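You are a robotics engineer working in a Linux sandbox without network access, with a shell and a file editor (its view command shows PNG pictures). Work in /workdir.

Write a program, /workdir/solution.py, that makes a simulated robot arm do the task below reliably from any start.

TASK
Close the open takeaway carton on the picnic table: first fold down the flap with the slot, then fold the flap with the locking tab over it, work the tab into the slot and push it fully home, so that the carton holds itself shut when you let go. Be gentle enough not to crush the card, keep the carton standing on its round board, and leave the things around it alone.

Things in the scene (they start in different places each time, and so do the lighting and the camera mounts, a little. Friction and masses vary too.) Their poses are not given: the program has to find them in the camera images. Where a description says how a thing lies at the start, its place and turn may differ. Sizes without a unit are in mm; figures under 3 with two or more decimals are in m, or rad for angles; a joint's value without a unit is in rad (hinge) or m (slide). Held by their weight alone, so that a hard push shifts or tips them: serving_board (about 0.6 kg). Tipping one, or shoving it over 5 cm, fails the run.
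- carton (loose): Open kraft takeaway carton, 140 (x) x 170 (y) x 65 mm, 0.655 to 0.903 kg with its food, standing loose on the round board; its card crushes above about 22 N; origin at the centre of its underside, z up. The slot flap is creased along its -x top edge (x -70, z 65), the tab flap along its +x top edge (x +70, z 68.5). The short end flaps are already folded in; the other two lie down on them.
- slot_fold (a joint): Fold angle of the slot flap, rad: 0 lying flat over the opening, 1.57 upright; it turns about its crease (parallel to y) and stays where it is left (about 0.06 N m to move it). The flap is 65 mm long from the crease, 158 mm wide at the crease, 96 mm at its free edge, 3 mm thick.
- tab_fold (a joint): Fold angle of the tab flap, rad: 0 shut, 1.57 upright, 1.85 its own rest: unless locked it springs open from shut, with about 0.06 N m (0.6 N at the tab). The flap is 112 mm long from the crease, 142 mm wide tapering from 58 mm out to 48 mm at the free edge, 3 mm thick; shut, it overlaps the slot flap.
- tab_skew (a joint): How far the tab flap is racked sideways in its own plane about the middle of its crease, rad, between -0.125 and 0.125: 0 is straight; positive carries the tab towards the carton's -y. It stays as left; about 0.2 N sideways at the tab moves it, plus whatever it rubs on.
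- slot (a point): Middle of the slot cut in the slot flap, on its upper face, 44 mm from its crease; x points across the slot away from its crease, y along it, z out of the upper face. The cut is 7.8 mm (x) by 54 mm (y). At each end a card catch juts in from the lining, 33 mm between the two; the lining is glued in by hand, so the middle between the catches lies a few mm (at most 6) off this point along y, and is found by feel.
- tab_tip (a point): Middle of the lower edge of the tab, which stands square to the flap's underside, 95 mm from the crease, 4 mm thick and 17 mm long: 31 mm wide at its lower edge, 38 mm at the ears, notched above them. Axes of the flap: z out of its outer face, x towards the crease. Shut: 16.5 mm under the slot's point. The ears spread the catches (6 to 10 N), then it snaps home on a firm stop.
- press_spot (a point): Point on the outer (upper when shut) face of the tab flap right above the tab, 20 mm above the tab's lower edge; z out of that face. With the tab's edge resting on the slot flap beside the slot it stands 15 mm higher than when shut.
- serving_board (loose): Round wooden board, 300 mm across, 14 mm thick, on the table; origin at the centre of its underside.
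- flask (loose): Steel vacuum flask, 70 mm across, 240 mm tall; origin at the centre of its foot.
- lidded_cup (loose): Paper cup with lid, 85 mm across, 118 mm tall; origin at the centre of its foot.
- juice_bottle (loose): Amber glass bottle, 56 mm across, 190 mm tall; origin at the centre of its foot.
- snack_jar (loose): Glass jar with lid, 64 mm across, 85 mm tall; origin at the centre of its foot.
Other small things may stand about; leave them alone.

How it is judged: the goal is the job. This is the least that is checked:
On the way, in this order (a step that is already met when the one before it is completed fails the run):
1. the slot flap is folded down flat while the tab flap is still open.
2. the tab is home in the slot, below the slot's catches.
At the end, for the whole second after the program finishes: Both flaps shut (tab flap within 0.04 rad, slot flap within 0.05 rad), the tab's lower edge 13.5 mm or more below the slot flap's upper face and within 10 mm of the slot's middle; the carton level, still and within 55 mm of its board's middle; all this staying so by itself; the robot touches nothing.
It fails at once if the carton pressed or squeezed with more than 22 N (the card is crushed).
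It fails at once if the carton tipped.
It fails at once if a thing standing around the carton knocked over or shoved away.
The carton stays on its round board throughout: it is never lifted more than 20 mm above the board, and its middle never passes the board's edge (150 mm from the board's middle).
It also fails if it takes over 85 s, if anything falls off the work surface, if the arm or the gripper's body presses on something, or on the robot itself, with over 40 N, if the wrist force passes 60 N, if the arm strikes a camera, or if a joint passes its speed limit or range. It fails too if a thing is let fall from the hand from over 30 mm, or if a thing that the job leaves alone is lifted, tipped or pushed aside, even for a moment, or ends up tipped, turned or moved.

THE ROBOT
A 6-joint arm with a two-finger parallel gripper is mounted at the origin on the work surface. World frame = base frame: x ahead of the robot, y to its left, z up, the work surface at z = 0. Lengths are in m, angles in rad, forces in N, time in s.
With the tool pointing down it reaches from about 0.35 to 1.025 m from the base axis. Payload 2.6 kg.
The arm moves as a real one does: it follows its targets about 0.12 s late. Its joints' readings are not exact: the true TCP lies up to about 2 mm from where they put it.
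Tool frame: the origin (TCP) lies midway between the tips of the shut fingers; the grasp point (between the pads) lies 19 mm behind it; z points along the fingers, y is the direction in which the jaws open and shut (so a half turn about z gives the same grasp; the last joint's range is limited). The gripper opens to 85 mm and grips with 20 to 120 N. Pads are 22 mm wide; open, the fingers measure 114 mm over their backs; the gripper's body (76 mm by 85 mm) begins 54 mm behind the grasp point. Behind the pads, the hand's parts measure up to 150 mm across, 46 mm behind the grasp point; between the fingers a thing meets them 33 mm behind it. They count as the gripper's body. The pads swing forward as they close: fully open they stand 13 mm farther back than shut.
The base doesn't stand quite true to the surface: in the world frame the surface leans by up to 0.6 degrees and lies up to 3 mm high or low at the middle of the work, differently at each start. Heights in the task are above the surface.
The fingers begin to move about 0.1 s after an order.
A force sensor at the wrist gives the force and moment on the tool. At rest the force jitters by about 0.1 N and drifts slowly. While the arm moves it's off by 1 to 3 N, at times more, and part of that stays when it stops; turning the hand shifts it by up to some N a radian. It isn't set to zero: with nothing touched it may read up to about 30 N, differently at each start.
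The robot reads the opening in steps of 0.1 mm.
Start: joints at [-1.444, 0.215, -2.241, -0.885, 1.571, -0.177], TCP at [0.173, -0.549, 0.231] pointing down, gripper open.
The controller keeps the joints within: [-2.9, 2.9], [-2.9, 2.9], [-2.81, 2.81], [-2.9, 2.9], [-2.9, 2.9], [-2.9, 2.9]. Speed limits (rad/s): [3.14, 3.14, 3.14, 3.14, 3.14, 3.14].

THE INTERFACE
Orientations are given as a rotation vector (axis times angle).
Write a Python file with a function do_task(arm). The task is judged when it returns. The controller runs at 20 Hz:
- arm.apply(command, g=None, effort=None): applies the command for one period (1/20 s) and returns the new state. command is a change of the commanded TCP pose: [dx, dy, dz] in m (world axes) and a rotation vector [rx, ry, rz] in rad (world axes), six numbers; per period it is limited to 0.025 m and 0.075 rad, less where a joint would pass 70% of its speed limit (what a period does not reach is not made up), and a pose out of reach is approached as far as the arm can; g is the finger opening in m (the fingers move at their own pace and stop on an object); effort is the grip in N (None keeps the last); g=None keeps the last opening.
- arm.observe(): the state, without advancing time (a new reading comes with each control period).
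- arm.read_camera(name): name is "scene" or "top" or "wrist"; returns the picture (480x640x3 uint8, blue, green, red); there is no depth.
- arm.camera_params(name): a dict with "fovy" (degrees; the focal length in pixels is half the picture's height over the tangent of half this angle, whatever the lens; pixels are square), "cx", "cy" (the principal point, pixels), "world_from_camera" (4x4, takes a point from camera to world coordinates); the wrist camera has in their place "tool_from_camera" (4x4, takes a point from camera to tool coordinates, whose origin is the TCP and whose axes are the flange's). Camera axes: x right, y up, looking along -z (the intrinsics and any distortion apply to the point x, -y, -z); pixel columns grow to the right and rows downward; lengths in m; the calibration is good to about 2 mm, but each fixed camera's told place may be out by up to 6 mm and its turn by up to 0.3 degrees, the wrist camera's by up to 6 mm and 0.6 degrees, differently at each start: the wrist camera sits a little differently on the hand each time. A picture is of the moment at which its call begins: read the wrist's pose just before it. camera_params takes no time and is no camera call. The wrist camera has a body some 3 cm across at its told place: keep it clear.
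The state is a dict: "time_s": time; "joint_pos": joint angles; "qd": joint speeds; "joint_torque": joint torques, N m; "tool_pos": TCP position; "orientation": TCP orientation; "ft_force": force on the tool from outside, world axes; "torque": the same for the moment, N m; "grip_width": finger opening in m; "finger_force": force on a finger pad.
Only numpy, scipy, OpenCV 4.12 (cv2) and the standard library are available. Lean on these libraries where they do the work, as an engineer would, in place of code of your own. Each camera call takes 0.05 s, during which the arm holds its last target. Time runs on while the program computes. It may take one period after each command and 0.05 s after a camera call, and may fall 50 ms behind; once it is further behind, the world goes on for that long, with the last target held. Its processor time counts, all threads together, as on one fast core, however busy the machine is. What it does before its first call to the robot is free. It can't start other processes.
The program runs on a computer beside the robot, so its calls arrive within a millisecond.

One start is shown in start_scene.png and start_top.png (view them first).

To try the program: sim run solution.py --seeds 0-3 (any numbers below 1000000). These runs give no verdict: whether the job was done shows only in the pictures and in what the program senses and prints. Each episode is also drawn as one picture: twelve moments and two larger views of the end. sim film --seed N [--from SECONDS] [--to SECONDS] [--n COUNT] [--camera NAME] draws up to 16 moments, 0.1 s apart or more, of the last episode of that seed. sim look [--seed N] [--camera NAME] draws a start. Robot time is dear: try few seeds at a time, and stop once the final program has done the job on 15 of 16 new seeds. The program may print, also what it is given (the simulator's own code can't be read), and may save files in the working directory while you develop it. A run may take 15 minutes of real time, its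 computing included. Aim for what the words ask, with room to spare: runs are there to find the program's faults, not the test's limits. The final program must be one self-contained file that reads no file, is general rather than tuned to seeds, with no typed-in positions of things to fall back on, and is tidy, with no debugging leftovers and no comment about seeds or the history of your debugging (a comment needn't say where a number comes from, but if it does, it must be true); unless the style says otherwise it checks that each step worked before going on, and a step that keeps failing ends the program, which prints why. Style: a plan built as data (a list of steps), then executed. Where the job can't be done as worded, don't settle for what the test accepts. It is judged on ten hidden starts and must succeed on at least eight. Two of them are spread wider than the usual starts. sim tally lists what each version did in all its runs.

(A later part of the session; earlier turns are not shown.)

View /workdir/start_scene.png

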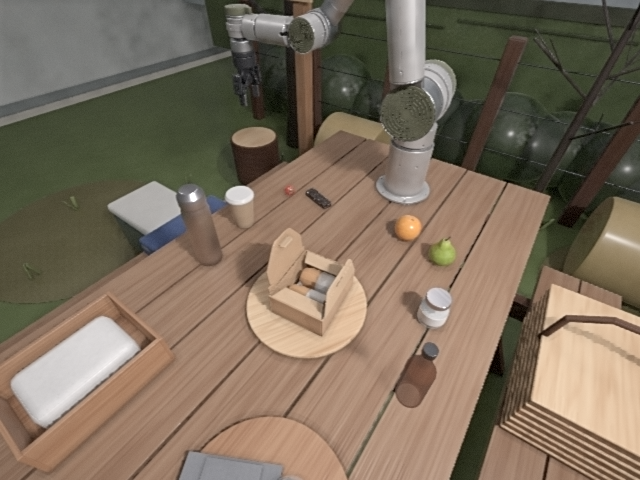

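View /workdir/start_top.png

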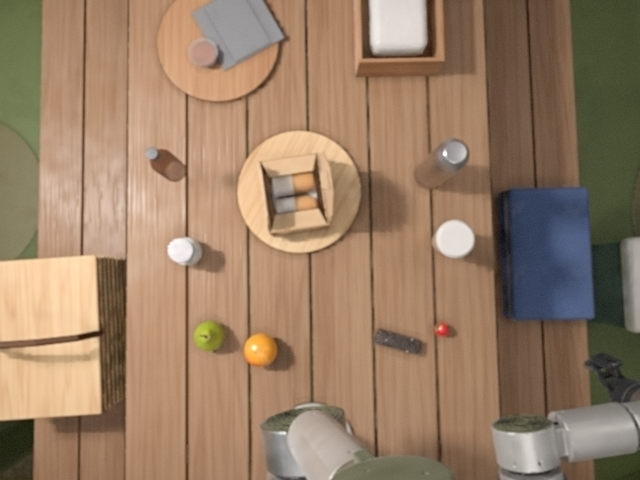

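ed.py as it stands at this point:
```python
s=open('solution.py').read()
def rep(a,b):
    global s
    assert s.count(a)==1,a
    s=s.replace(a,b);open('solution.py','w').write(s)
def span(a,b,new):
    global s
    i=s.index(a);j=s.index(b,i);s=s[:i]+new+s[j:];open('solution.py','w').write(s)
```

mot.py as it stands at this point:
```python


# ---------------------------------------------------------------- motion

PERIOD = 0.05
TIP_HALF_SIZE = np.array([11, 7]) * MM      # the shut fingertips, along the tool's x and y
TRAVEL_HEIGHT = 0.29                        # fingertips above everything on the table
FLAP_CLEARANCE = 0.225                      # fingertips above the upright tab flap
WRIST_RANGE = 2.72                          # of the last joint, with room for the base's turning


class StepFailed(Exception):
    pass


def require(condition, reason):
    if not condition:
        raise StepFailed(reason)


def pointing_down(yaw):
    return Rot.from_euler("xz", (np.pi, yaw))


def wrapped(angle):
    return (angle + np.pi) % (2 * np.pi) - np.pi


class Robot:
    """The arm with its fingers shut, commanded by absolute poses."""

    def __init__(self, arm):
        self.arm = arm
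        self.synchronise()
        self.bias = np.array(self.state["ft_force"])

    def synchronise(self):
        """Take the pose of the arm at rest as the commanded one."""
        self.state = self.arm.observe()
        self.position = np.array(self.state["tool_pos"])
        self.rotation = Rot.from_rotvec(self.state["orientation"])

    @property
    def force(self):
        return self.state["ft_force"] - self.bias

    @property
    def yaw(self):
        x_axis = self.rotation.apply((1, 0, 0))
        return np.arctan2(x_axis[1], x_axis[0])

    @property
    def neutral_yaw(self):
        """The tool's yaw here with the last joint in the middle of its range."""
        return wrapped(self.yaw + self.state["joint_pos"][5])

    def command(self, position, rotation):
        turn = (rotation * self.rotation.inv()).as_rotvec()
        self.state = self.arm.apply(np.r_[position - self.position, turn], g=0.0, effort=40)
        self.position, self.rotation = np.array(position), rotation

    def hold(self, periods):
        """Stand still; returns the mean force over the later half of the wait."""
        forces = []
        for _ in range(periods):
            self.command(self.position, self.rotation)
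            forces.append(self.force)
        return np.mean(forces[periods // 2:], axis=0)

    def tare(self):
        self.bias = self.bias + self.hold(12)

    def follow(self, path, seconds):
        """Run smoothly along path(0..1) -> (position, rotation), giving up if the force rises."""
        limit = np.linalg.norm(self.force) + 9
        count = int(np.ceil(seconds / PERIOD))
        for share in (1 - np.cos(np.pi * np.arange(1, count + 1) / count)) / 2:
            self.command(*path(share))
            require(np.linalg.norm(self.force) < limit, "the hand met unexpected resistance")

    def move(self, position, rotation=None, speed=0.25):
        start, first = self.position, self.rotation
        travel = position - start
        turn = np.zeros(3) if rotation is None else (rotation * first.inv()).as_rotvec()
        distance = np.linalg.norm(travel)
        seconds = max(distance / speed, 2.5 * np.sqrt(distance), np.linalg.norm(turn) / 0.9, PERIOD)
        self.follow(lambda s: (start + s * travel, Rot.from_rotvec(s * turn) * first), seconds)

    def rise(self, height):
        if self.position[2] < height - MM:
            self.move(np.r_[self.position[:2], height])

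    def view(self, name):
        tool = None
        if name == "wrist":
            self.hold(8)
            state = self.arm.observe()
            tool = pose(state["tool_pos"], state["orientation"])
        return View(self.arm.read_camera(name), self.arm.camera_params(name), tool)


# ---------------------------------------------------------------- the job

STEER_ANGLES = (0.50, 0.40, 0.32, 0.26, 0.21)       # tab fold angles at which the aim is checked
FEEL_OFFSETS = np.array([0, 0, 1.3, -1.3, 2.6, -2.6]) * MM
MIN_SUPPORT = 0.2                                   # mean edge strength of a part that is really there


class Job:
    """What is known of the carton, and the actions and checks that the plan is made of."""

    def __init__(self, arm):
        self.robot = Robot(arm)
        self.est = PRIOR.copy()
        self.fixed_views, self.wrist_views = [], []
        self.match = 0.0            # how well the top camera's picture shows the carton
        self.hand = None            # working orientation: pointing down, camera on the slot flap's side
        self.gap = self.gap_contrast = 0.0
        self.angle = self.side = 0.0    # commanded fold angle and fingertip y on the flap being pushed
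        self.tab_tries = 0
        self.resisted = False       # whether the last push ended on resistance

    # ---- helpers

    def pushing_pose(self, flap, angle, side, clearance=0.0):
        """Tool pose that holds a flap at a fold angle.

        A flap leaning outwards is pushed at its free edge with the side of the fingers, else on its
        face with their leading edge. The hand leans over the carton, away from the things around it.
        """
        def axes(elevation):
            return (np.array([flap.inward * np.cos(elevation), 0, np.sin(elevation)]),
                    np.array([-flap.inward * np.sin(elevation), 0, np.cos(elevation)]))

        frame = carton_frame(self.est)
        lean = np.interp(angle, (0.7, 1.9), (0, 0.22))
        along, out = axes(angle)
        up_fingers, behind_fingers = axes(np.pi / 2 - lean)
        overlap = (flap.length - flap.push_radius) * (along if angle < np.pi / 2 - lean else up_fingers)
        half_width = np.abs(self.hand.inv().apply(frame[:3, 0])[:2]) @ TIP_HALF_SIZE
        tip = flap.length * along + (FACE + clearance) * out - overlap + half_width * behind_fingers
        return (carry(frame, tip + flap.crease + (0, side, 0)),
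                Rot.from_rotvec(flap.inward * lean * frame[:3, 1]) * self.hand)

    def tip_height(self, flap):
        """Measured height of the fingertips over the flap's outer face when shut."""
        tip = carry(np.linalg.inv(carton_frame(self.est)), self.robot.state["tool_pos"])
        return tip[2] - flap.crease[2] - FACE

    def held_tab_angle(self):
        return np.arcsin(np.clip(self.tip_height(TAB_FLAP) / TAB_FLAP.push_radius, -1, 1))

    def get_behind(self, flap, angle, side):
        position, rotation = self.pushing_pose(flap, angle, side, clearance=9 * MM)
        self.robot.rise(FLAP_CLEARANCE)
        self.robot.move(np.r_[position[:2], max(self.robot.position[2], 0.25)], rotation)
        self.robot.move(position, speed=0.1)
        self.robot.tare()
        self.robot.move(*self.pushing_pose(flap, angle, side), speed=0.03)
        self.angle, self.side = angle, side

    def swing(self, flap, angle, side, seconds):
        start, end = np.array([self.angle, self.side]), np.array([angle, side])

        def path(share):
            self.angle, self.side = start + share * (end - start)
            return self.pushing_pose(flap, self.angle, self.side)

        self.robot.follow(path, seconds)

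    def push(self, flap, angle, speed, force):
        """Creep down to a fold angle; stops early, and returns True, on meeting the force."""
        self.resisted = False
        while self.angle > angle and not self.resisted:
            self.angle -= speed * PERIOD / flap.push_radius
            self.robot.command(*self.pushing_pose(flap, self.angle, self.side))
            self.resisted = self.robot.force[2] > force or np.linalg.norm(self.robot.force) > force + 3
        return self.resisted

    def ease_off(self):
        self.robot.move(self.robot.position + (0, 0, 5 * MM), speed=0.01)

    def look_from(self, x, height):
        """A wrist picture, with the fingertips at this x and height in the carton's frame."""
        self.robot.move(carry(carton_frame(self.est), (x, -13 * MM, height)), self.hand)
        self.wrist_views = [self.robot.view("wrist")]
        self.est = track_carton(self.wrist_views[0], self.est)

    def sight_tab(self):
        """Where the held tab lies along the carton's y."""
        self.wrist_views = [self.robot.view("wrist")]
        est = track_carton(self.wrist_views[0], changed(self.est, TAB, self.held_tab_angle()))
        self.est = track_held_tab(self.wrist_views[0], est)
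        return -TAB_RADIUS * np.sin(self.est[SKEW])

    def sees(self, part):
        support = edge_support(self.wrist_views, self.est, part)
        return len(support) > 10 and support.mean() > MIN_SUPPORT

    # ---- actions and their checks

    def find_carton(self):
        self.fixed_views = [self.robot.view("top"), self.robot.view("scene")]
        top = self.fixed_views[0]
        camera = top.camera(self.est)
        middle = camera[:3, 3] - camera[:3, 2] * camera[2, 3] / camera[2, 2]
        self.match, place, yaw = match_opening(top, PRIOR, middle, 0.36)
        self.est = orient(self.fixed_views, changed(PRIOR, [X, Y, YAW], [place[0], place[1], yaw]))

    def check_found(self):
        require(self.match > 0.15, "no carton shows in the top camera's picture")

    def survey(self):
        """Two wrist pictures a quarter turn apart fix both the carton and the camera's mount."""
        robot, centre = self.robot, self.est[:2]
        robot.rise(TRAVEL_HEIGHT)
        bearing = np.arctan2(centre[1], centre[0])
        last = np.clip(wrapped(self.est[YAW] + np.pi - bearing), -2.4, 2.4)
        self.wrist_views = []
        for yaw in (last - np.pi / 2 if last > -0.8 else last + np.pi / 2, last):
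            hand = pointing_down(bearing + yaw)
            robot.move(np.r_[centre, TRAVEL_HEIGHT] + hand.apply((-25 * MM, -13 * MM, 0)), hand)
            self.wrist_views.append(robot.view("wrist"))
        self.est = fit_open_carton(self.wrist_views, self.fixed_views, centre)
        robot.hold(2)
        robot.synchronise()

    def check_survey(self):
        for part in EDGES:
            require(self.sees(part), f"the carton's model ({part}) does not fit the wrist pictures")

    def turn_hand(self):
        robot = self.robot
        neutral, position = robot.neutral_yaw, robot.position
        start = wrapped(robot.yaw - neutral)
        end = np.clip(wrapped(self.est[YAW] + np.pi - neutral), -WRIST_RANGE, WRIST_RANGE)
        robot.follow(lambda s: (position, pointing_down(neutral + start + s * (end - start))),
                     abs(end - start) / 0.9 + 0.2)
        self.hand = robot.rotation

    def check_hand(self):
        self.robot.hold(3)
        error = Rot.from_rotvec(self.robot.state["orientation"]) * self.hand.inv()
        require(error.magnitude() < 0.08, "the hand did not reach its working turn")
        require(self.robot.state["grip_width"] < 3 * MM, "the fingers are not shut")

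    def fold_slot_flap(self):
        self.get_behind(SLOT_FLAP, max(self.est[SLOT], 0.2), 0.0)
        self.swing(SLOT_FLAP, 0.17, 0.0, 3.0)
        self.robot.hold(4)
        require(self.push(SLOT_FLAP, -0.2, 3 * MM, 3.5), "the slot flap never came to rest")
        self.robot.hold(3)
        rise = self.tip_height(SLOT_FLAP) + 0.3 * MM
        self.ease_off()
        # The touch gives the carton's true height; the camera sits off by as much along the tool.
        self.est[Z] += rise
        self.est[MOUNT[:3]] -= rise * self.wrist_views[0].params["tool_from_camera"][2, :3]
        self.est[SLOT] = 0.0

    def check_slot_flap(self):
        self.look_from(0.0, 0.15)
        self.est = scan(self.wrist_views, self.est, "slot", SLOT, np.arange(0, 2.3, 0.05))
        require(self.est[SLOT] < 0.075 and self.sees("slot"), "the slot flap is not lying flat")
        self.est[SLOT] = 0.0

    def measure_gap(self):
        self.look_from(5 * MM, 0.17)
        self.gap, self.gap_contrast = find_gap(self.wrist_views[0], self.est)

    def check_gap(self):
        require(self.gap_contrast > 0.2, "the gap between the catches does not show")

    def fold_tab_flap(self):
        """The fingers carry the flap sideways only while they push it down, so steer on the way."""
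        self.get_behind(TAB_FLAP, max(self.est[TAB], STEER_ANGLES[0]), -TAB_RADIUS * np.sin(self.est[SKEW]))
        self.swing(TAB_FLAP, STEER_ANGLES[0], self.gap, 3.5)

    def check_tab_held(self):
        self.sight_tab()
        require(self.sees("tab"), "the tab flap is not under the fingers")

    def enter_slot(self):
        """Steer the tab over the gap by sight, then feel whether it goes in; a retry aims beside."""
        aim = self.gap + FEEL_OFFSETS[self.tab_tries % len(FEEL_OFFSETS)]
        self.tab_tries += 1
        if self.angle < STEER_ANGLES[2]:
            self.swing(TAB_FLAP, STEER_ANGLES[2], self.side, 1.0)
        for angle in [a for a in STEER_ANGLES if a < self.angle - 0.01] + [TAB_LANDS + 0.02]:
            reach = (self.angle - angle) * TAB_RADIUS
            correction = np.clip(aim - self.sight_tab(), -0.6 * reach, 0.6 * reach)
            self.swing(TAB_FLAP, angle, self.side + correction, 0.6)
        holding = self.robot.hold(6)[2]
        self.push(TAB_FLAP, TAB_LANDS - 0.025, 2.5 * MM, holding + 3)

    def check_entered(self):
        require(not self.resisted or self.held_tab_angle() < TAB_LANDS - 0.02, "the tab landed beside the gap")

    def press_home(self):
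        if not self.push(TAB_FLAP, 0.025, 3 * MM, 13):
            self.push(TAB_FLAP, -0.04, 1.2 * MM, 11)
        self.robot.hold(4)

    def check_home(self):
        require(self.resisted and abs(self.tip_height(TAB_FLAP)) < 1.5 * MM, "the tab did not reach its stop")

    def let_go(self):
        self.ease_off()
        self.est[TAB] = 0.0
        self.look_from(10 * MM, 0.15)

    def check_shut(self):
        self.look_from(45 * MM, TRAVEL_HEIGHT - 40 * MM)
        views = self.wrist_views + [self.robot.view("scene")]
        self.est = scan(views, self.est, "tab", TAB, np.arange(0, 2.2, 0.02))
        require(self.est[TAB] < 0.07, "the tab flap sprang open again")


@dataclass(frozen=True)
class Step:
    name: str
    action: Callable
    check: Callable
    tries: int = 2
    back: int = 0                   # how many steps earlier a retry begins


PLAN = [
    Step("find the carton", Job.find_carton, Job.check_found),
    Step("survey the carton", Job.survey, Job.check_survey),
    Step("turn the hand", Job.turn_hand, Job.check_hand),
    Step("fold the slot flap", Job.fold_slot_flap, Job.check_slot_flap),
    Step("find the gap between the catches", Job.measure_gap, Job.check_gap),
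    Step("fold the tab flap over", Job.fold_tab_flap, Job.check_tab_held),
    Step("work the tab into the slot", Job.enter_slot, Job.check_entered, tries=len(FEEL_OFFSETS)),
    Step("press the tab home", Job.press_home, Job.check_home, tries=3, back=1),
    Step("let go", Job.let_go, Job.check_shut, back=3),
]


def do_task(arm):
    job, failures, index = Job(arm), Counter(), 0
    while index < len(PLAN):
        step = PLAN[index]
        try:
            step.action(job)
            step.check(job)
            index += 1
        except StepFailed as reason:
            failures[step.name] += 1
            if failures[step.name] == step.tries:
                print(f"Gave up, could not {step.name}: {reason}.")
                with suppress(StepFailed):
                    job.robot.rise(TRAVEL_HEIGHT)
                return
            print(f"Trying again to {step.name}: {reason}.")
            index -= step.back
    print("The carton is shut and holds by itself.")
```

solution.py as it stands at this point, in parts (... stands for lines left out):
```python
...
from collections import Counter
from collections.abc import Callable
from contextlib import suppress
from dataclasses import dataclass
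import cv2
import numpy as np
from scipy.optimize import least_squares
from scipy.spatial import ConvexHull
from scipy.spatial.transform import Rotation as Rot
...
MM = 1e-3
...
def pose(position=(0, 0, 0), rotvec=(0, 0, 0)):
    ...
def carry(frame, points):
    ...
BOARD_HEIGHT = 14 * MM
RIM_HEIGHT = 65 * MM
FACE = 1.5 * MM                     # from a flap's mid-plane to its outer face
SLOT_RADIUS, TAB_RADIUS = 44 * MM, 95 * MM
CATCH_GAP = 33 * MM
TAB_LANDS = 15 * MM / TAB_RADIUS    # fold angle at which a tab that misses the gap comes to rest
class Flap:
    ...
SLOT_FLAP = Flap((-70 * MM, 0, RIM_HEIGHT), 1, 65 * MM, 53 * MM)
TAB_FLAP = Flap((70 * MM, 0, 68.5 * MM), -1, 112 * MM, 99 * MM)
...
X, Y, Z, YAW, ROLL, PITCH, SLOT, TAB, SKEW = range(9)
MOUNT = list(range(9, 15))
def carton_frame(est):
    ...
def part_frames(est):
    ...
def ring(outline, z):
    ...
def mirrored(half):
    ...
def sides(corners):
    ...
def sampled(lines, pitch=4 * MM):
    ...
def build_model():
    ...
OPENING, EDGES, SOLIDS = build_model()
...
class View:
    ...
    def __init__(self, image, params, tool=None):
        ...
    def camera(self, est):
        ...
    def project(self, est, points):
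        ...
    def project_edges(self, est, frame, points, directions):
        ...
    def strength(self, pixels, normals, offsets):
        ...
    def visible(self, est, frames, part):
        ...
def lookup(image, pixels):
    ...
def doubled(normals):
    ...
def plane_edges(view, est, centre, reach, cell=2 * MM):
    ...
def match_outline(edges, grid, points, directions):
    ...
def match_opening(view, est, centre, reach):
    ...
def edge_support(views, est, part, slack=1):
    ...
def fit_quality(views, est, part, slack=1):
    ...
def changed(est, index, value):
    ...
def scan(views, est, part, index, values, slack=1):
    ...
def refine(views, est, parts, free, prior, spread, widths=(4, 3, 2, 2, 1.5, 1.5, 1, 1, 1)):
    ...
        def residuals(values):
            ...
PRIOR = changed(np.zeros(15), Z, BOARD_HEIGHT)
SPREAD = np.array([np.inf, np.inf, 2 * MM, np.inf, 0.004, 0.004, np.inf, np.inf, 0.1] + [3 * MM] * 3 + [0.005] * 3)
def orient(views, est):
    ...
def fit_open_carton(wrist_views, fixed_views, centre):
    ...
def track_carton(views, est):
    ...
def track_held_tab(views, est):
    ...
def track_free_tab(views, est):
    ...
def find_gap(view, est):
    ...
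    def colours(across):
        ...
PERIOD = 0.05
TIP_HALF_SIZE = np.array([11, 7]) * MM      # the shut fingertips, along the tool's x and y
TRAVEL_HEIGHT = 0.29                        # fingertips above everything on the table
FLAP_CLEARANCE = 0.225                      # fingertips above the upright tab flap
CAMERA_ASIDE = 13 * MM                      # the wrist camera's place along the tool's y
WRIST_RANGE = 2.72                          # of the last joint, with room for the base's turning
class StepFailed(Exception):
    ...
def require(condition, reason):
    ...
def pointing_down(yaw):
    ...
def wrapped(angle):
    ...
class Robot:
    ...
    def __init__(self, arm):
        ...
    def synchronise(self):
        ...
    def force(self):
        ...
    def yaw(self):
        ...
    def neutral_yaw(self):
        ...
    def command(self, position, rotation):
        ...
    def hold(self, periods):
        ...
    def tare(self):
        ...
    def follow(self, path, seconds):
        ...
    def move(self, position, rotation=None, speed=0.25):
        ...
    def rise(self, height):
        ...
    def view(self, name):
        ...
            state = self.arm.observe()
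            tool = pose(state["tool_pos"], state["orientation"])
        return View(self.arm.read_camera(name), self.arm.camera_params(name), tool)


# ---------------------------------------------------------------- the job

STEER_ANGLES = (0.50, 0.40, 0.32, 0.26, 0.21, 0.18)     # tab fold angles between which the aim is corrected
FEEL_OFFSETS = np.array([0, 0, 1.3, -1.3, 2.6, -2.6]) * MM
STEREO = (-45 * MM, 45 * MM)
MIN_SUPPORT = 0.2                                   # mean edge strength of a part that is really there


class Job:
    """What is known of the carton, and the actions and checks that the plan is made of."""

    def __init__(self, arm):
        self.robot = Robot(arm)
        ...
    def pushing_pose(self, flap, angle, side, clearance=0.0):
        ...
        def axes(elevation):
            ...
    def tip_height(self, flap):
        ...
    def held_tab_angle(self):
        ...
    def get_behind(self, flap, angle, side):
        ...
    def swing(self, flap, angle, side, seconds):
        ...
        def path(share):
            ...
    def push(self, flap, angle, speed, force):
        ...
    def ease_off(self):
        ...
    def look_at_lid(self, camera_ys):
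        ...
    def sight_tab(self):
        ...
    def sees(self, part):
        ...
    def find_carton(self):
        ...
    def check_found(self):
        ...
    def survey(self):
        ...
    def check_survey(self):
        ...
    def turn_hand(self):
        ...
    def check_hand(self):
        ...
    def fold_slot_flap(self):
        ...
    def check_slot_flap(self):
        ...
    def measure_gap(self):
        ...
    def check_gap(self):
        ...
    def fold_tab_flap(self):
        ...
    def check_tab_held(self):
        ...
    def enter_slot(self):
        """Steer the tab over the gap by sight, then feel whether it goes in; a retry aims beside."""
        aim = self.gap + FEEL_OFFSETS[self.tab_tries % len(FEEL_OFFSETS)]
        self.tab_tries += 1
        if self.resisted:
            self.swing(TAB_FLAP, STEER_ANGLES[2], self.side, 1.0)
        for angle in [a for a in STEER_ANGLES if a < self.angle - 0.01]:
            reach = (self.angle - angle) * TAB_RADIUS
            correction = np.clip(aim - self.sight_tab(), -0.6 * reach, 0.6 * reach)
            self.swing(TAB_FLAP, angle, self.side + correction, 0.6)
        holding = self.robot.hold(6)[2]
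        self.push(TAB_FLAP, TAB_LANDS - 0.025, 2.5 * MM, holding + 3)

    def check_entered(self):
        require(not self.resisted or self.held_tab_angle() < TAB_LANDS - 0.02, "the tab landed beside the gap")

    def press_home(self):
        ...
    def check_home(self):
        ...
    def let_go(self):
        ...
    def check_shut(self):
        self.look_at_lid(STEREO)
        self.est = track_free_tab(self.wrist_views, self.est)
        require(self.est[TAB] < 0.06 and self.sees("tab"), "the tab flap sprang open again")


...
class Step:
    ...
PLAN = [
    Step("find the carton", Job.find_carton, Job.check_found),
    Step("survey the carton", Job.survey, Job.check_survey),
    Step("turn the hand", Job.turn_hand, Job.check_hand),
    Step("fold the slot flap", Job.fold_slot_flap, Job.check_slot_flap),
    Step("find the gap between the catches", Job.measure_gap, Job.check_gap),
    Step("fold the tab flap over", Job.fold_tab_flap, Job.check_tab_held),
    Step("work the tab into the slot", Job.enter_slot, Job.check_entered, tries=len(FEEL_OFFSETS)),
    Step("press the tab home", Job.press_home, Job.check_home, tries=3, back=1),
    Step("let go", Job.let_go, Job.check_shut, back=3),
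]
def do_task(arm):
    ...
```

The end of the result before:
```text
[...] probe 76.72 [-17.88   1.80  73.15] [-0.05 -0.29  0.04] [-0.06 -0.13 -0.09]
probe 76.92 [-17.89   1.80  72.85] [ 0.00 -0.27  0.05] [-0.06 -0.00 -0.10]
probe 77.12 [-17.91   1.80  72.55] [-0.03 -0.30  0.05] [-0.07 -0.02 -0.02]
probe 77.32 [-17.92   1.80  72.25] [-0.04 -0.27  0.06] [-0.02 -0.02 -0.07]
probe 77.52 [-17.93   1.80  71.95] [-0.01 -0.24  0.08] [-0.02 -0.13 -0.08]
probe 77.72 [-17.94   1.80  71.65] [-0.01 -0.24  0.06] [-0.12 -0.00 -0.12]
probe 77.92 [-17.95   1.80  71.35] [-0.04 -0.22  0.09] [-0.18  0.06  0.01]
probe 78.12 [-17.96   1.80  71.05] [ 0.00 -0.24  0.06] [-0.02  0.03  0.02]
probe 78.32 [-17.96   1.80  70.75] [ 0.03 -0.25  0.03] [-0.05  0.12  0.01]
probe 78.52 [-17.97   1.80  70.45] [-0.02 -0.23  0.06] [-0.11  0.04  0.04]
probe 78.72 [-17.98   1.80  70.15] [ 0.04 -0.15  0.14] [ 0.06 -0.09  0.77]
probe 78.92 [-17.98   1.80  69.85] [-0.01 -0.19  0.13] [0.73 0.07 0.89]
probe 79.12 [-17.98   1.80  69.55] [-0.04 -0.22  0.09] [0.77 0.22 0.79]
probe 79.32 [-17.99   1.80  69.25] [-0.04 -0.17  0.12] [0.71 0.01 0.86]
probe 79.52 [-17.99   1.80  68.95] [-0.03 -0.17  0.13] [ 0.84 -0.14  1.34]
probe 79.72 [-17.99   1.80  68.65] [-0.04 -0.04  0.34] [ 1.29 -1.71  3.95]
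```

```bash
cd /workdir; python3 - <<'E'
from ed import *
rep("[0, 0, 1.3, -1.3, 2.6, -2.6]","[0, 0, 2, -2, 4, -4]")
rep("TAB_LANDS - 0.025, 2.5 * MM, holding + 3)","TAB_LANDS - 0.035, 2.5 * MM, holding + 5)")
rep("TAB_LANDS - 0.02, ","TAB_LANDS - 0.028, ")
rep("self.est[TAB] < 0.06","self.est[TAB] < 0.07")
span("STEER_ANGLES =","\n\nclass Job",'''STEER_ANGLES = (0.50, 0.40, 0.32, 0.26, 0.21, 0.18)     # tab fold angles between which the aim is corrected
FEEL_OFFSETS = np.array([0, 0, 2, -2, 4, -4]) * MM      # aim beside the seen gap, try by try
STEREO = (-45 * MM, 45 * MM)                            # camera places for the last look
MIN_SUPPORT = 0.2                                       # least mean edge strength of a part that is there
''')
E
sed -n '/the job$/,$p' solution.py; awk 'length>120' solution.py; wc -l solution.py; sim run solution.py --seeds 100-107
```

```text
# ---------------------------------------------------------------- the job

STEER_ANGLES = (0.50, 0.40, 0.32, 0.26, 0.21, 0.18)     # tab fold angles between which the aim is corrected
FEEL_OFFSETS = np.array([0, 0, 2, -2, 4, -4]) * MM      # aim beside the seen gap, try by try
STEREO = (-45 * MM, 45 * MM)                            # camera places for the last look
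MIN_SUPPORT = 0.2                                       # least mean edge strength of a part that is there


class Job:
    """What is known of the carton, and the actions and checks that the plan is made of."""

    def __init__(self, arm):
        self.robot = Robot(arm)
        self.est = PRIOR.copy()
        self.fixed_views, self.wrist_views = [], []
        self.match = 0.0            # how well the top camera's picture shows the carton
        self.hand = None            # working orientation: pointing down, camera on the slot flap's side
        self.gap = self.gap_contrast = 0.0
        self.angle = self.side = 0.0    # commanded fold angle and fingertip y on the flap being pushed
        self.tab_tries = 0
        self.resisted = False       # whether the last push ended on resistance

    # ---- helpers

    def pushing_pose(self, flap, angle, side, clearance=0.0):
        """Tool pose that holds a flap at a fold angle.

        A flap leaning outwards is pushed at its free edge with the side of the fingers, else on its
        face with their leading edge. The hand leans over the carton, away from the things around it.
        """
        def axes(elevation):
            return (np.array([flap.inward * np.cos(elevation), 0, np.sin(elevation)]),
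                    np.array([-flap.inward * np.sin(elevation), 0, np.cos(elevation)]))

        frame = carton_frame(self.est)
        lean = np.interp(angle, (0.7, 1.9), (0, 0.22))
        along, out = axes(angle)
        up_fingers, behind_fingers = axes(np.pi / 2 - lean)
        overlap = (flap.length - flap.push_radius) * (along if angle < np.pi / 2 - lean else up_fingers)
        half_width = np.abs(self.hand.inv().apply(frame[:3, 0])[:2]) @ TIP_HALF_SIZE
        tip = flap.length * along + (FACE + clearance) * out - overlap + half_width * behind_fingers
        return (carry(frame, tip + flap.crease + (0, side, 0)),
                Rot.from_rotvec(flap.inward * lean * frame[:3, 1]) * self.hand)

    def tip_height(self, flap):
        """Measured height of the fingertips over the flap's outer face when shut."""
        tip = carry(np.linalg.inv(carton_frame(self.est)), self.robot.state["tool_pos"])
        return tip[2] - flap.crease[2] - FACE

    def held_tab_angle(self):
        return np.arcsin(np.clip(self.tip_height(TAB_FLAP) / TAB_FLAP.push_radius, -1, 1))

    def get_behind(self, flap, angle, side):
        position, rotation = self.pushing_pose(flap, angle, side, clearance=9 * MM)
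        self.robot.rise(FLAP_CLEARANCE)
        self.robot.move(np.r_[position[:2], max(self.robot.position[2], 0.25)], rotation)
        self.robot.move(position, speed=0.1)
        self.robot.tare()
        self.robot.move(*self.pushing_pose(flap, angle, side), speed=0.03)
        self.angle, self.side, self.resisted = angle, side, False

    def swing(self, flap, angle, side, seconds):
        start, end = np.array([self.angle, self.side]), np.array([angle, side])

        def path(share):
            self.angle, self.side = start + share * (end - start)
            return self.pushing_pose(flap, self.angle, self.side)

        self.robot.follow(path, seconds)

    def push(self, flap, angle, speed, force):
        """Creep down to a fold angle; stops early, and returns True, on meeting the force."""
        self.resisted = False
        while self.angle > angle and not self.resisted:
            self.angle -= speed * PERIOD / flap.push_radius
            self.robot.command(*self.pushing_pose(flap, self.angle, self.side))
            self.resisted = self.robot.force[2] > force or np.linalg.norm(self.robot.force) > force + 3
        return self.resisted

    def ease_off(self):
        self.robot.move(self.robot.position + (0, 0, 5 * MM), speed=0.01)

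    def look_at_lid(self, camera_ys):
        """Wrist pictures of the lid, with the camera at each of these y in the carton's frame."""
        self.wrist_views = []
        for y in camera_ys:
            above = carry(carton_frame(self.est), (10 * MM, y, 0.18))
            self.robot.move(above + self.hand.apply((0, -CAMERA_ASIDE, 0)), self.hand)
            self.wrist_views.append(self.robot.view("wrist"))
        self.est = track_carton(self.wrist_views, self.est)

    def sight_tab(self):
        """Where the held tab lies along the carton's y."""
        self.wrist_views = [self.robot.view("wrist")]
        est = track_carton(self.wrist_views, changed(self.est, TAB, self.held_tab_angle()))
        self.est = track_held_tab(self.wrist_views, est)
        return -TAB_RADIUS * np.sin(self.est[SKEW])

    def sees(self, part):
        return fit_quality(self.wrist_views, self.est, part) > MIN_SUPPORT

    # ---- actions and their checks

    def find_carton(self):
        self.fixed_views = [self.robot.view("top"), self.robot.view("scene")]
        top = self.fixed_views[0]
        camera = top.camera(self.est)
        middle = camera[:3, 3] - camera[:3, 2] * camera[2, 3] / camera[2, 2]
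        self.match, place, yaw = match_opening(top, PRIOR, middle, 0.36)
        self.est = orient(self.fixed_views, changed(PRIOR, [X, Y, YAW], [place[0], place[1], yaw]))

    def check_found(self):
        require(self.match > 0.15, "no carton shows in the top camera's picture")

    def survey(self):
        """Two wrist pictures a quarter turn apart fix both the carton and the camera's mount."""
        robot, centre = self.robot, self.est[:2]
        robot.rise(TRAVEL_HEIGHT)
        bearing = np.arctan2(centre[1], centre[0])
        last = np.clip(wrapped(self.est[YAW] + np.pi - bearing), -2.4, 2.4)
        self.wrist_views = []
        for yaw in (last - np.pi / 2 if last > -0.8 else last + np.pi / 2, last):
            hand = pointing_down(bearing + yaw)
            robot.move(np.r_[centre, TRAVEL_HEIGHT] + hand.apply((-25 * MM, -CAMERA_ASIDE, 0)), hand)
            self.wrist_views.append(robot.view("wrist"))
        self.est = fit_open_carton(self.wrist_views, self.fixed_views, centre)
        robot.hold(2)
        robot.synchronise()

    def check_survey(self):
        for part in EDGES:
            require(self.sees(part), f"the carton's model ({part}) does not fit the wrist pictures")

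    def turn_hand(self):
        robot = self.robot
        neutral, position = robot.neutral_yaw, robot.position
        start = wrapped(robot.yaw - neutral)
        end = np.clip(wrapped(self.est[YAW] + np.pi - neutral), -WRIST_RANGE, WRIST_RANGE)
        robot.follow(lambda s: (position, pointing_down(neutral + start + s * (end - start))),
                     abs(end - start) / 0.9 + 0.2)
        self.hand = robot.rotation

    def check_hand(self):
        self.robot.hold(3)
        error = Rot.from_rotvec(self.robot.state["orientation"]) * self.hand.inv()
        require(error.magnitude() < 0.08, "the hand did not reach its working turn")
        require(self.robot.state["grip_width"] < 3 * MM, "the fingers are not shut")

    def fold_slot_flap(self):
        self.get_behind(SLOT_FLAP, max(self.est[SLOT], 0.2), 0.0)
        self.swing(SLOT_FLAP, 0.17, 0.0, 3.0)
        self.robot.hold(4)
        require(self.push(SLOT_FLAP, -0.2, 3 * MM, 3.5), "the slot flap never came to rest")
        self.robot.hold(3)
        rise = self.tip_height(SLOT_FLAP) + 0.3 * MM
        self.ease_off()
        require(abs(rise) < 9 * MM, "the slot flap came to rest at the wrong height")
        # The touch gives the carton's true height; the camera sits off by as much along the tool.
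        self.est[Z] += rise
        self.est[MOUNT[:3]] -= rise * self.wrist_views[0].params["tool_from_camera"][2, :3]
        self.est[SLOT] = 0.0

    def check_slot_flap(self):
        """The fingers stopped at the rim's height; make sure that they took the flap with them."""
        self.look_at_lid([0.0])
        self.est = scan(self.wrist_views, self.est, "slot", SLOT, np.r_[0, np.arange(0.8, 2.3, 0.03)])
        require(self.est[SLOT] == 0 and self.sees("slot"), "the slot flap is still standing")

    def measure_gap(self):
        self.look_at_lid([0.0])
        self.gap, self.gap_contrast = find_gap(self.wrist_views[0], self.est)

    def check_gap(self):
        require(self.gap_contrast > 0.2, "the gap between the catches does not show")

    def fold_tab_flap(self):
        """The fingers carry the flap sideways only while they push it down, so steer on the way."""
        self.get_behind(TAB_FLAP, self.est[TAB], -TAB_RADIUS * np.sin(self.est[SKEW]))
        self.swing(TAB_FLAP, min(self.angle, STEER_ANGLES[0]), self.gap, 3.5)

    def check_tab_held(self):
        self.sight_tab()
        require(self.sees("tab"), "the tab flap is not under the fingers")

    def enter_slot(self):
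        """Steer the tab over the gap by sight, then feel whether it goes in; a retry aims beside."""
        aim = self.gap + FEEL_OFFSETS[self.tab_tries % len(FEEL_OFFSETS)]
        self.tab_tries += 1
        if self.resisted:
            self.swing(TAB_FLAP, STEER_ANGLES[2], self.side, 1.0)
        for angle in [a for a in STEER_ANGLES if a < self.angle - 0.01]:
            reach = (self.angle - angle) * TAB_RADIUS
            correction = np.clip(aim - self.sight_tab(), -0.6 * reach, 0.6 * reach)
            self.swing(TAB_FLAP, angle, self.side + correction, 0.6)
        holding = self.robot.hold(6)[2]
        self.push(TAB_FLAP, TAB_LANDS - 0.035, 2.5 * MM, holding + 5)

    def check_entered(self):
        require(not self.resisted or self.held_tab_angle() < TAB_LANDS - 0.028, "the tab landed beside the gap")

    def press_home(self):
        """Firmly past the catches, then slowly and lightly onto the stop."""
        if not self.push(TAB_FLAP, 0.007, 3 * MM, 14):
            self.push(TAB_FLAP, -0.05, 1.2 * MM, 7.5)
        self.robot.hold(4)

    def check_home(self):
        require(self.resisted and self.tip_height(TAB_FLAP) < 1 * MM, "the tab did not reach its stop")

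    def let_go(self):
        self.ease_off()
        self.est[TAB] = 0.0

    def check_shut(self):
        self.look_at_lid(STEREO)
        self.est = track_free_tab(self.wrist_views, self.est)
        require(self.est[TAB] < 0.07 and self.sees("tab"), "the tab flap sprang open again")


@dataclass(frozen=True)
class Step:
    name: str
    action: Callable
    check: Callable
    tries: int = 2
    back: int = 0                   # how many steps earlier a retry begins


PLAN = [
    Step("find the carton", Job.find_carton, Job.check_found),
    Step("survey the carton", Job.survey, Job.check_survey),
    Step("turn the hand", Job.turn_hand, Job.check_hand),
    Step("fold the slot flap", Job.fold_slot_flap, Job.check_slot_flap),
    Step("find the gap between the catches", Job.measure_gap, Job.check_gap),
    Step("fold the tab flap over", Job.fold_tab_flap, Job.check_tab_held),
    Step("work the tab into the slot", Job.enter_slot, Job.check_entered, tries=len(FEEL_OFFSETS)),
    Step("press the tab home", Job.press_home, Job.check_home, tries=3, back=1),
    Step("let go", Job.let_go, Job.check_shut, back=3),
]


def do_task(arm):
    job, failures, index = Job(arm), Counter(), 0
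    while index < len(PLAN):
        step = PLAN[index]
        try:
            step.action(job)
            step.check(job)
            index += 1
        except StepFailed as reason:
            failures[step.name] += 1
            if failures[step.name] == step.tries:
                print(f"Gave up, could not {step.name}: {reason}.")
                with suppress(StepFailed):
                    job.robot.rise(TRAVEL_HEIGHT)
                return
            print(f"Trying again to {step.name}: {reason}.")
            index -= step.back
    print("The carton is shut and holds by itself.")
692 solution.py
seed 100: ran (46.86 s, 2.71 s of it while the program computed)
  peaks (forces smoothed over 0.04 s; joint_speed as a share of its limit): {'wrist_N': 10.53, 'joint_speed': 0.46}
  printed:
    The carton is shut and holds by itself.
seed 101: ran (47.3 s, 2.55 s of it while the program computed)
  peaks (forces smoothed over 0.04 s; joint_speed as a share of its limit): {'wrist_N': 10.11, 'joint_speed': 0.45}
  printed:
    The carton is shut and holds by itself.
seed 102: ran (47.08 s, 2.53 s of it while the program computed)
  peaks (forces smoothed over 0.04 s; joint_speed as a share of its limit): {'wrist_N': 9.57, 'joint_speed': 0.46}
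  printed:
    The carton is shut and holds by itself.
seed 103: ran (47.61 s, 2.61 s of it while the program computed)
  peaks (forces smoothed over 0.04 s; joint_speed as a share of its limit): {'wrist_N': 10.47, 'joint_speed': 0.46}
  printed:
    The carton is shut and holds by itself.
seed 104: ran (47.77 s, 2.52 s of it while the program computed)
  peaks (forces smoothed over 0.04 s; joint_speed as a share of its limit): {'wrist_N': 10.02, 'joint_speed': 0.45}
  printed:
    The carton is shut and holds by itself.
seed 105: ran (46.38 s, 2.48 s of it while the program computed)
  peaks (forces smoothed over 0.04 s; joint_speed as a share of its limit): {'wrist_N': 11.43, 'joint_speed': 0.44}
  printed:
    The carton is shut and holds by itself.
seed 106: ran (46.52 s, 2.52 s of it while the program computed)
  peaks (forces smoothed over 0.04 s; joint_speed as a share of its limit): {'wrist_N': 10.2, 'joint_speed': 0.45}
  printed:
    The carton is shut and holds by itself.
seed 107: ran (46.69 s, 2.54 s of it while the program computed)
  peaks (forces smoothed over 0.04 s; joint_speed as a share of its limit): {'wrist_N': 10.69, 'joint_speed': 0.44}
  printed:
    The carton is shut and holds by itself.
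seed 100 drawn, picture: /workdir/pics/film_40_100.png
seed 101 drawn, picture: /workdir/pics/film_40_101.png
seed 102 drawn, picture: /workdir/pics/film_40_102.png
seed 103 drawn, picture: /workdir/pics/film_40_103.png
seed 104 drawn, picture: /workdir/pics/film_40_104.png
seed 105 drawn, picture: /workdir/pics/film_40_105.png
seed 106 drawn, picture: /workdir/pics/film_40_106.png
seed 107 drawn, picture: /workdir/pics/film_40_107.png
8 run
```

```bash
cd /workdir; sim run solution.py --seeds 108-115 | grep -v picture; python3 -c "
import cv2,glob,numpy as np
I=[cv2.imread(glob.glob(f'pics/film_*_{s}.png')[0])[675:] for s in range(100,116)]
I=[cv2.resize(np.hstack([i[:340,110:490],i[20:360,690:1120]]),(660,277),interpolation=cv2.INTER_AREA) for i in I];I+=[I[0]*0]*2
cv2.imwrite('m.png',np.vstack([np.hstack(I[k:k+3]) for k in range(0,18,3)]))"; sim tally
```

View /workdir/m.png

```text
seed 108: ran (46.2 s, 2.6 s of it while the program computed)
  peaks (forces smoothed over 0.04 s; joint_speed as a share of its limit): {'wrist_N': 11.22, 'joint_speed': 0.44}
  printed:
    The carton is shut and holds by itself.
seed 109: ran (46.09 s, 2.59 s of it while the program computed)
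  peaks (forces smoothed over 0.04 s; joint_speed as a share of its limit): {'wrist_N': 10.49, 'joint_speed': 0.47}
  printed:
    The carton is shut and holds by itself.
seed 110: ran (46.18 s, 2.62 s of it while the program computed)
  peaks (forces smoothed over 0.04 s; joint_speed as a share of its limit): {'wrist_N': 9.92, 'joint_speed': 0.44}
  printed:
    The carton is shut and holds by itself.
seed 111: ran (44.51 s, 2.51 s of it while the program computed)
  peaks (forces smoothed over 0.04 s; joint_speed as a share of its limit): {'wrist_N': 10.65, 'joint_speed': 0.47}
  printed:
    The carton is shut and holds by itself.
seed 112: ran (48.47 s, 2.57 s of it while the program computed)
  peaks (forces smoothed over 0.04 s; joint_speed as a share of its limit): {'wrist_N': 10.18, 'joint_speed': 0.46}
  printed:
    The carton is shut and holds by itself.
seed 113: ran (45.51 s, 2.51 s of it while the program computed)
  peaks (forces smoothed over 0.04 s; joint_speed as a share of its limit): {'wrist_N': 10.77, 'joint_speed': 0.45}
  printed:
    The carton is shut and holds by itself.
seed 114: ran (45.96 s, 2.51 s of it while the program computed)
  peaks (forces smoothed over 0.04 s; joint_speed as a share of its limit): {'wrist_N': 9.27, 'joint_speed': 0.46}
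  printed:
    The carton is shut and holds by itself.
seed 115: ran (46.33 s, 2.63 s of it while the program computed)
  peaks (forces smoothed over 0.04 s; joint_speed as a share of its limit): {'wrist_N': 9.86, 'joint_speed': 0.44}
  printed:
    The carton is shut and holds by itself.
8 run
version 1, p0.py: 1 runs, on seeds 0; peak wrist force 0 N, highest fall 0 mm, largest shift of a thing to be left alone 0 mm
version 2, p1.py: 3 runs, on seeds 0-2; peak wrist force 4 N, highest fall 0 mm, largest shift of a thing to be left alone 0 mm
version 3, p1.py: 8 runs, on seeds 4-11; peak wrist force 4 N, highest fall 0 mm, largest shift of a thing to be left alone 0 mm
version 4, x.py: 2 runs, on seeds 3-4; peak wrist force 11 N, highest fall 0 mm, largest shift of a thing to be left alone 0 mm
version 5, x.py: 2 runs, on seeds 3-4; peak wrist force 14 N, highest fall 0 mm, largest shift of a thing to be left alone 0 mm
version 6, x.py: 4 runs, on seeds 8-11; peak wrist force 9 N, highest fall 0 mm, largest shift of a thing to be left alone 0 mm
version 7, x.py: 4 runs, on seeds 8-11; peak wrist force 10 N, highest fall 0 mm, largest shift of a thing to be left alone 0 mm
version 8, x.py: 5 runs, on seeds 15-19; peak wrist force 11 N, highest fall 0 mm, largest shift of a thing to be left alone 0 mm
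version 9, y.py: 1 runs, on seeds 6; peak wrist force 11 N, highest fall 0 mm, largest shift of a thing to be left alone 0 mm
version 10, y.py: 2 runs, on seeds 6,15; peak wrist force 11 N, highest fall 0 mm, largest shift of a thing to be left alone 0 mm
version 11, solution.py as it stands: 16 runs, on seeds 100-115; peak wrist force 11 N, highest fall 0 mm, largest shift of a thing to be left alone 0 mm
```

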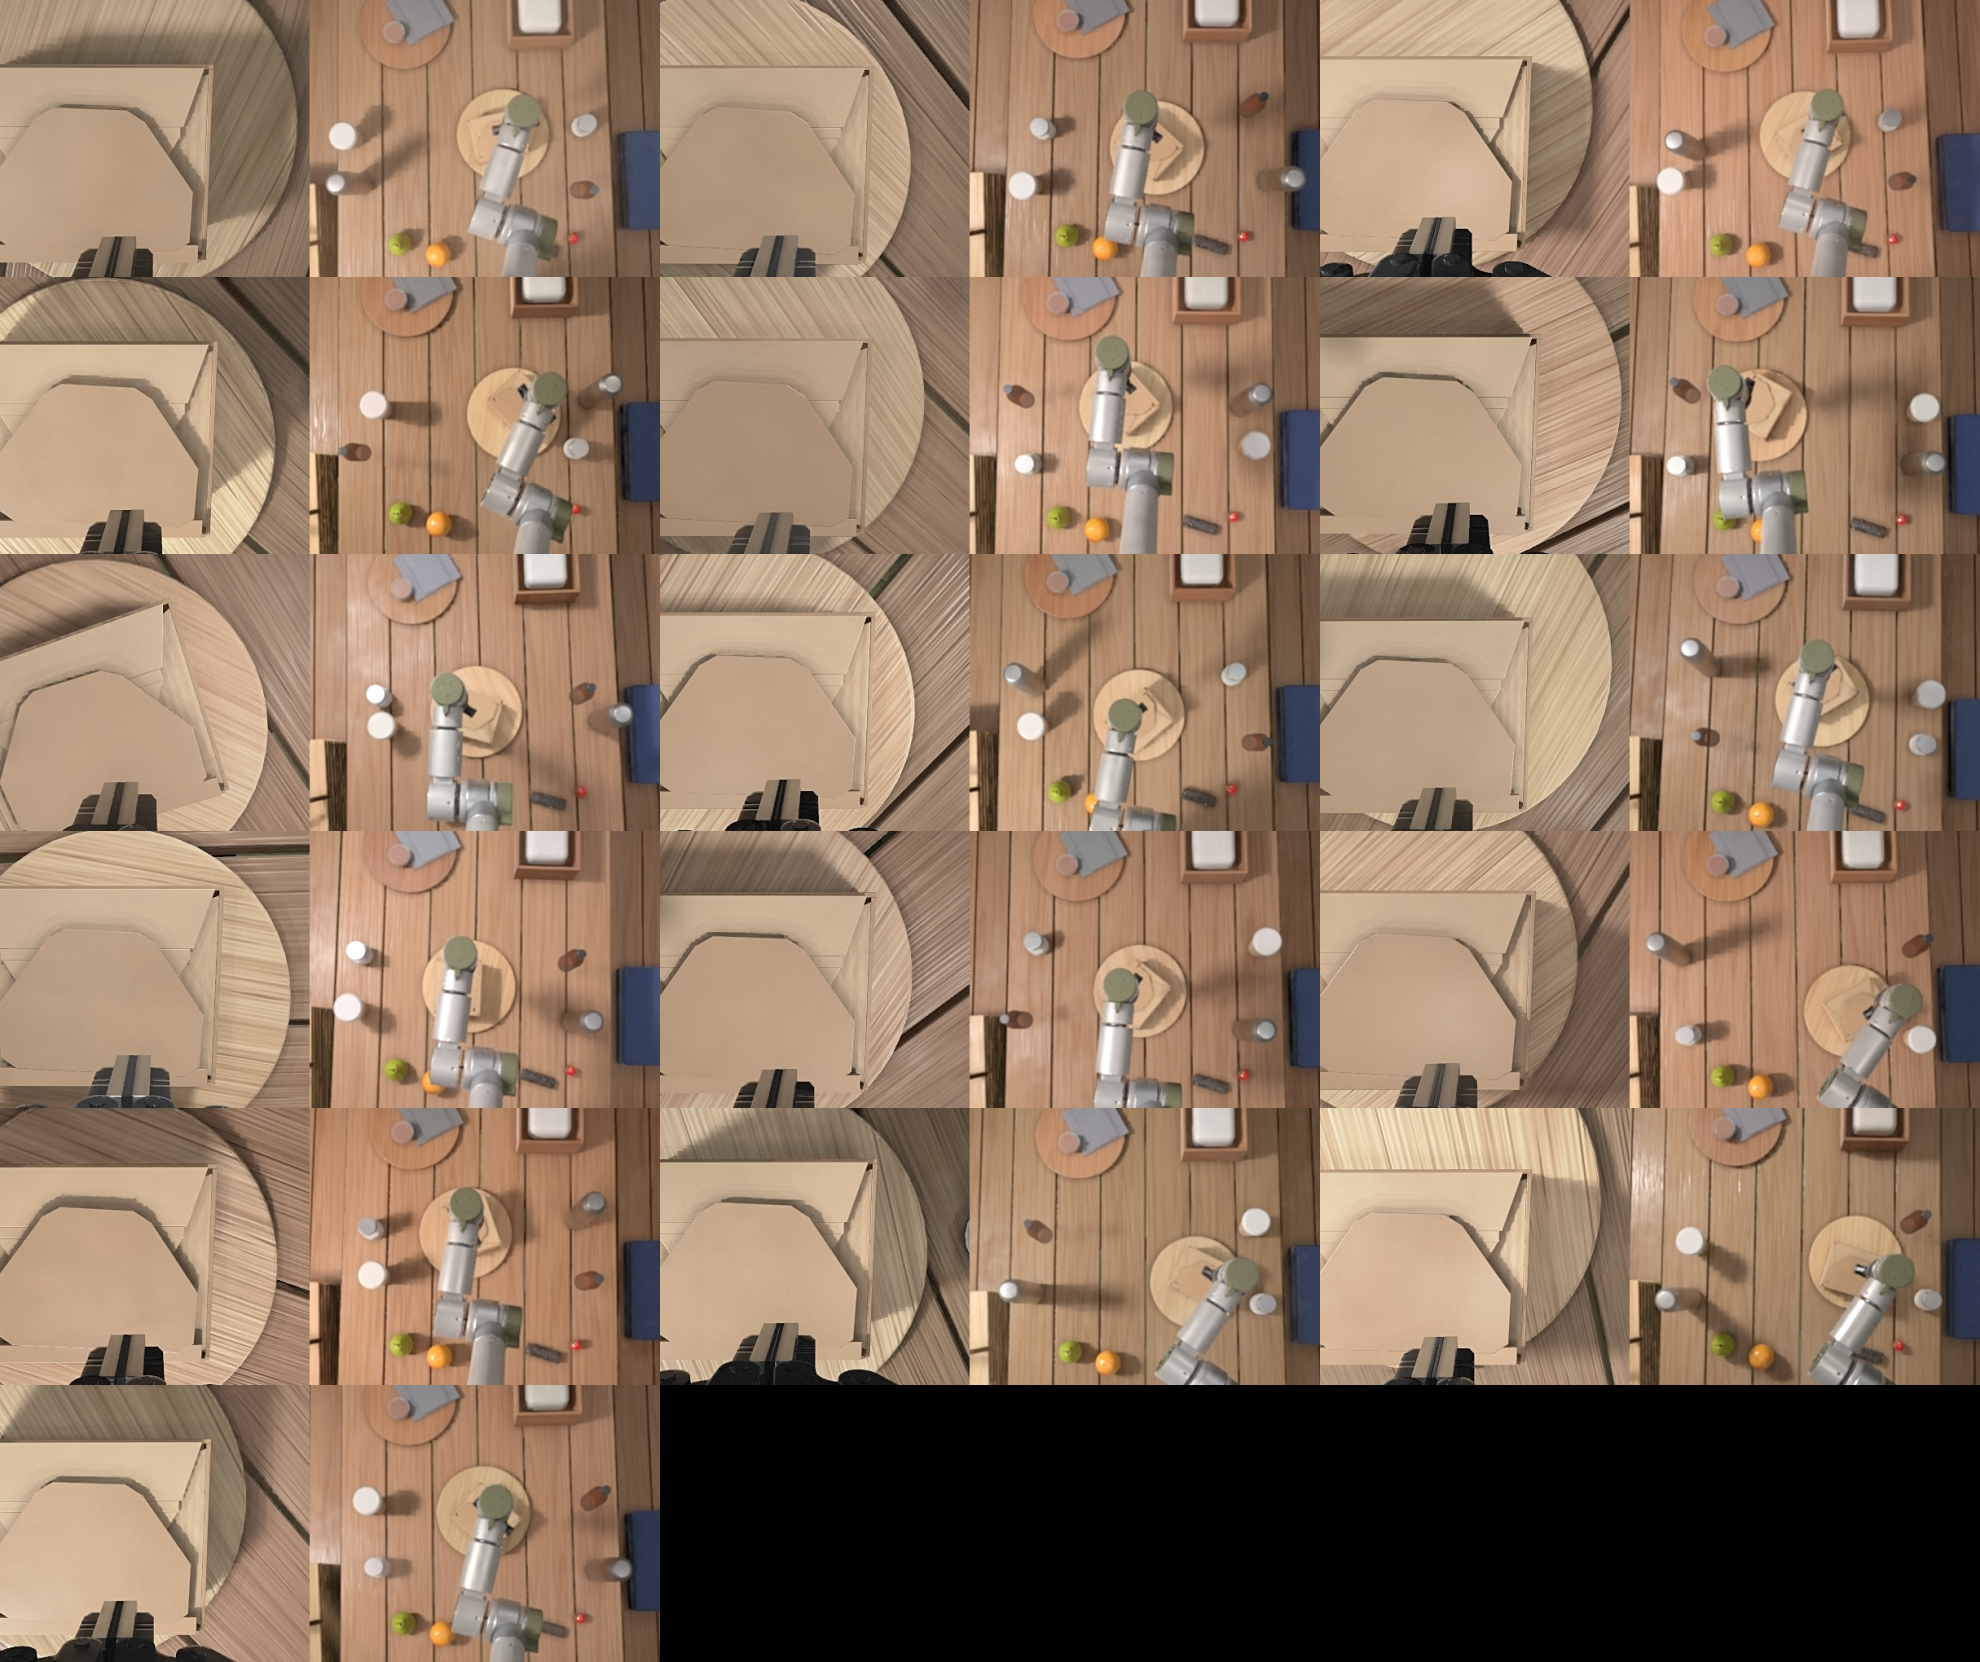

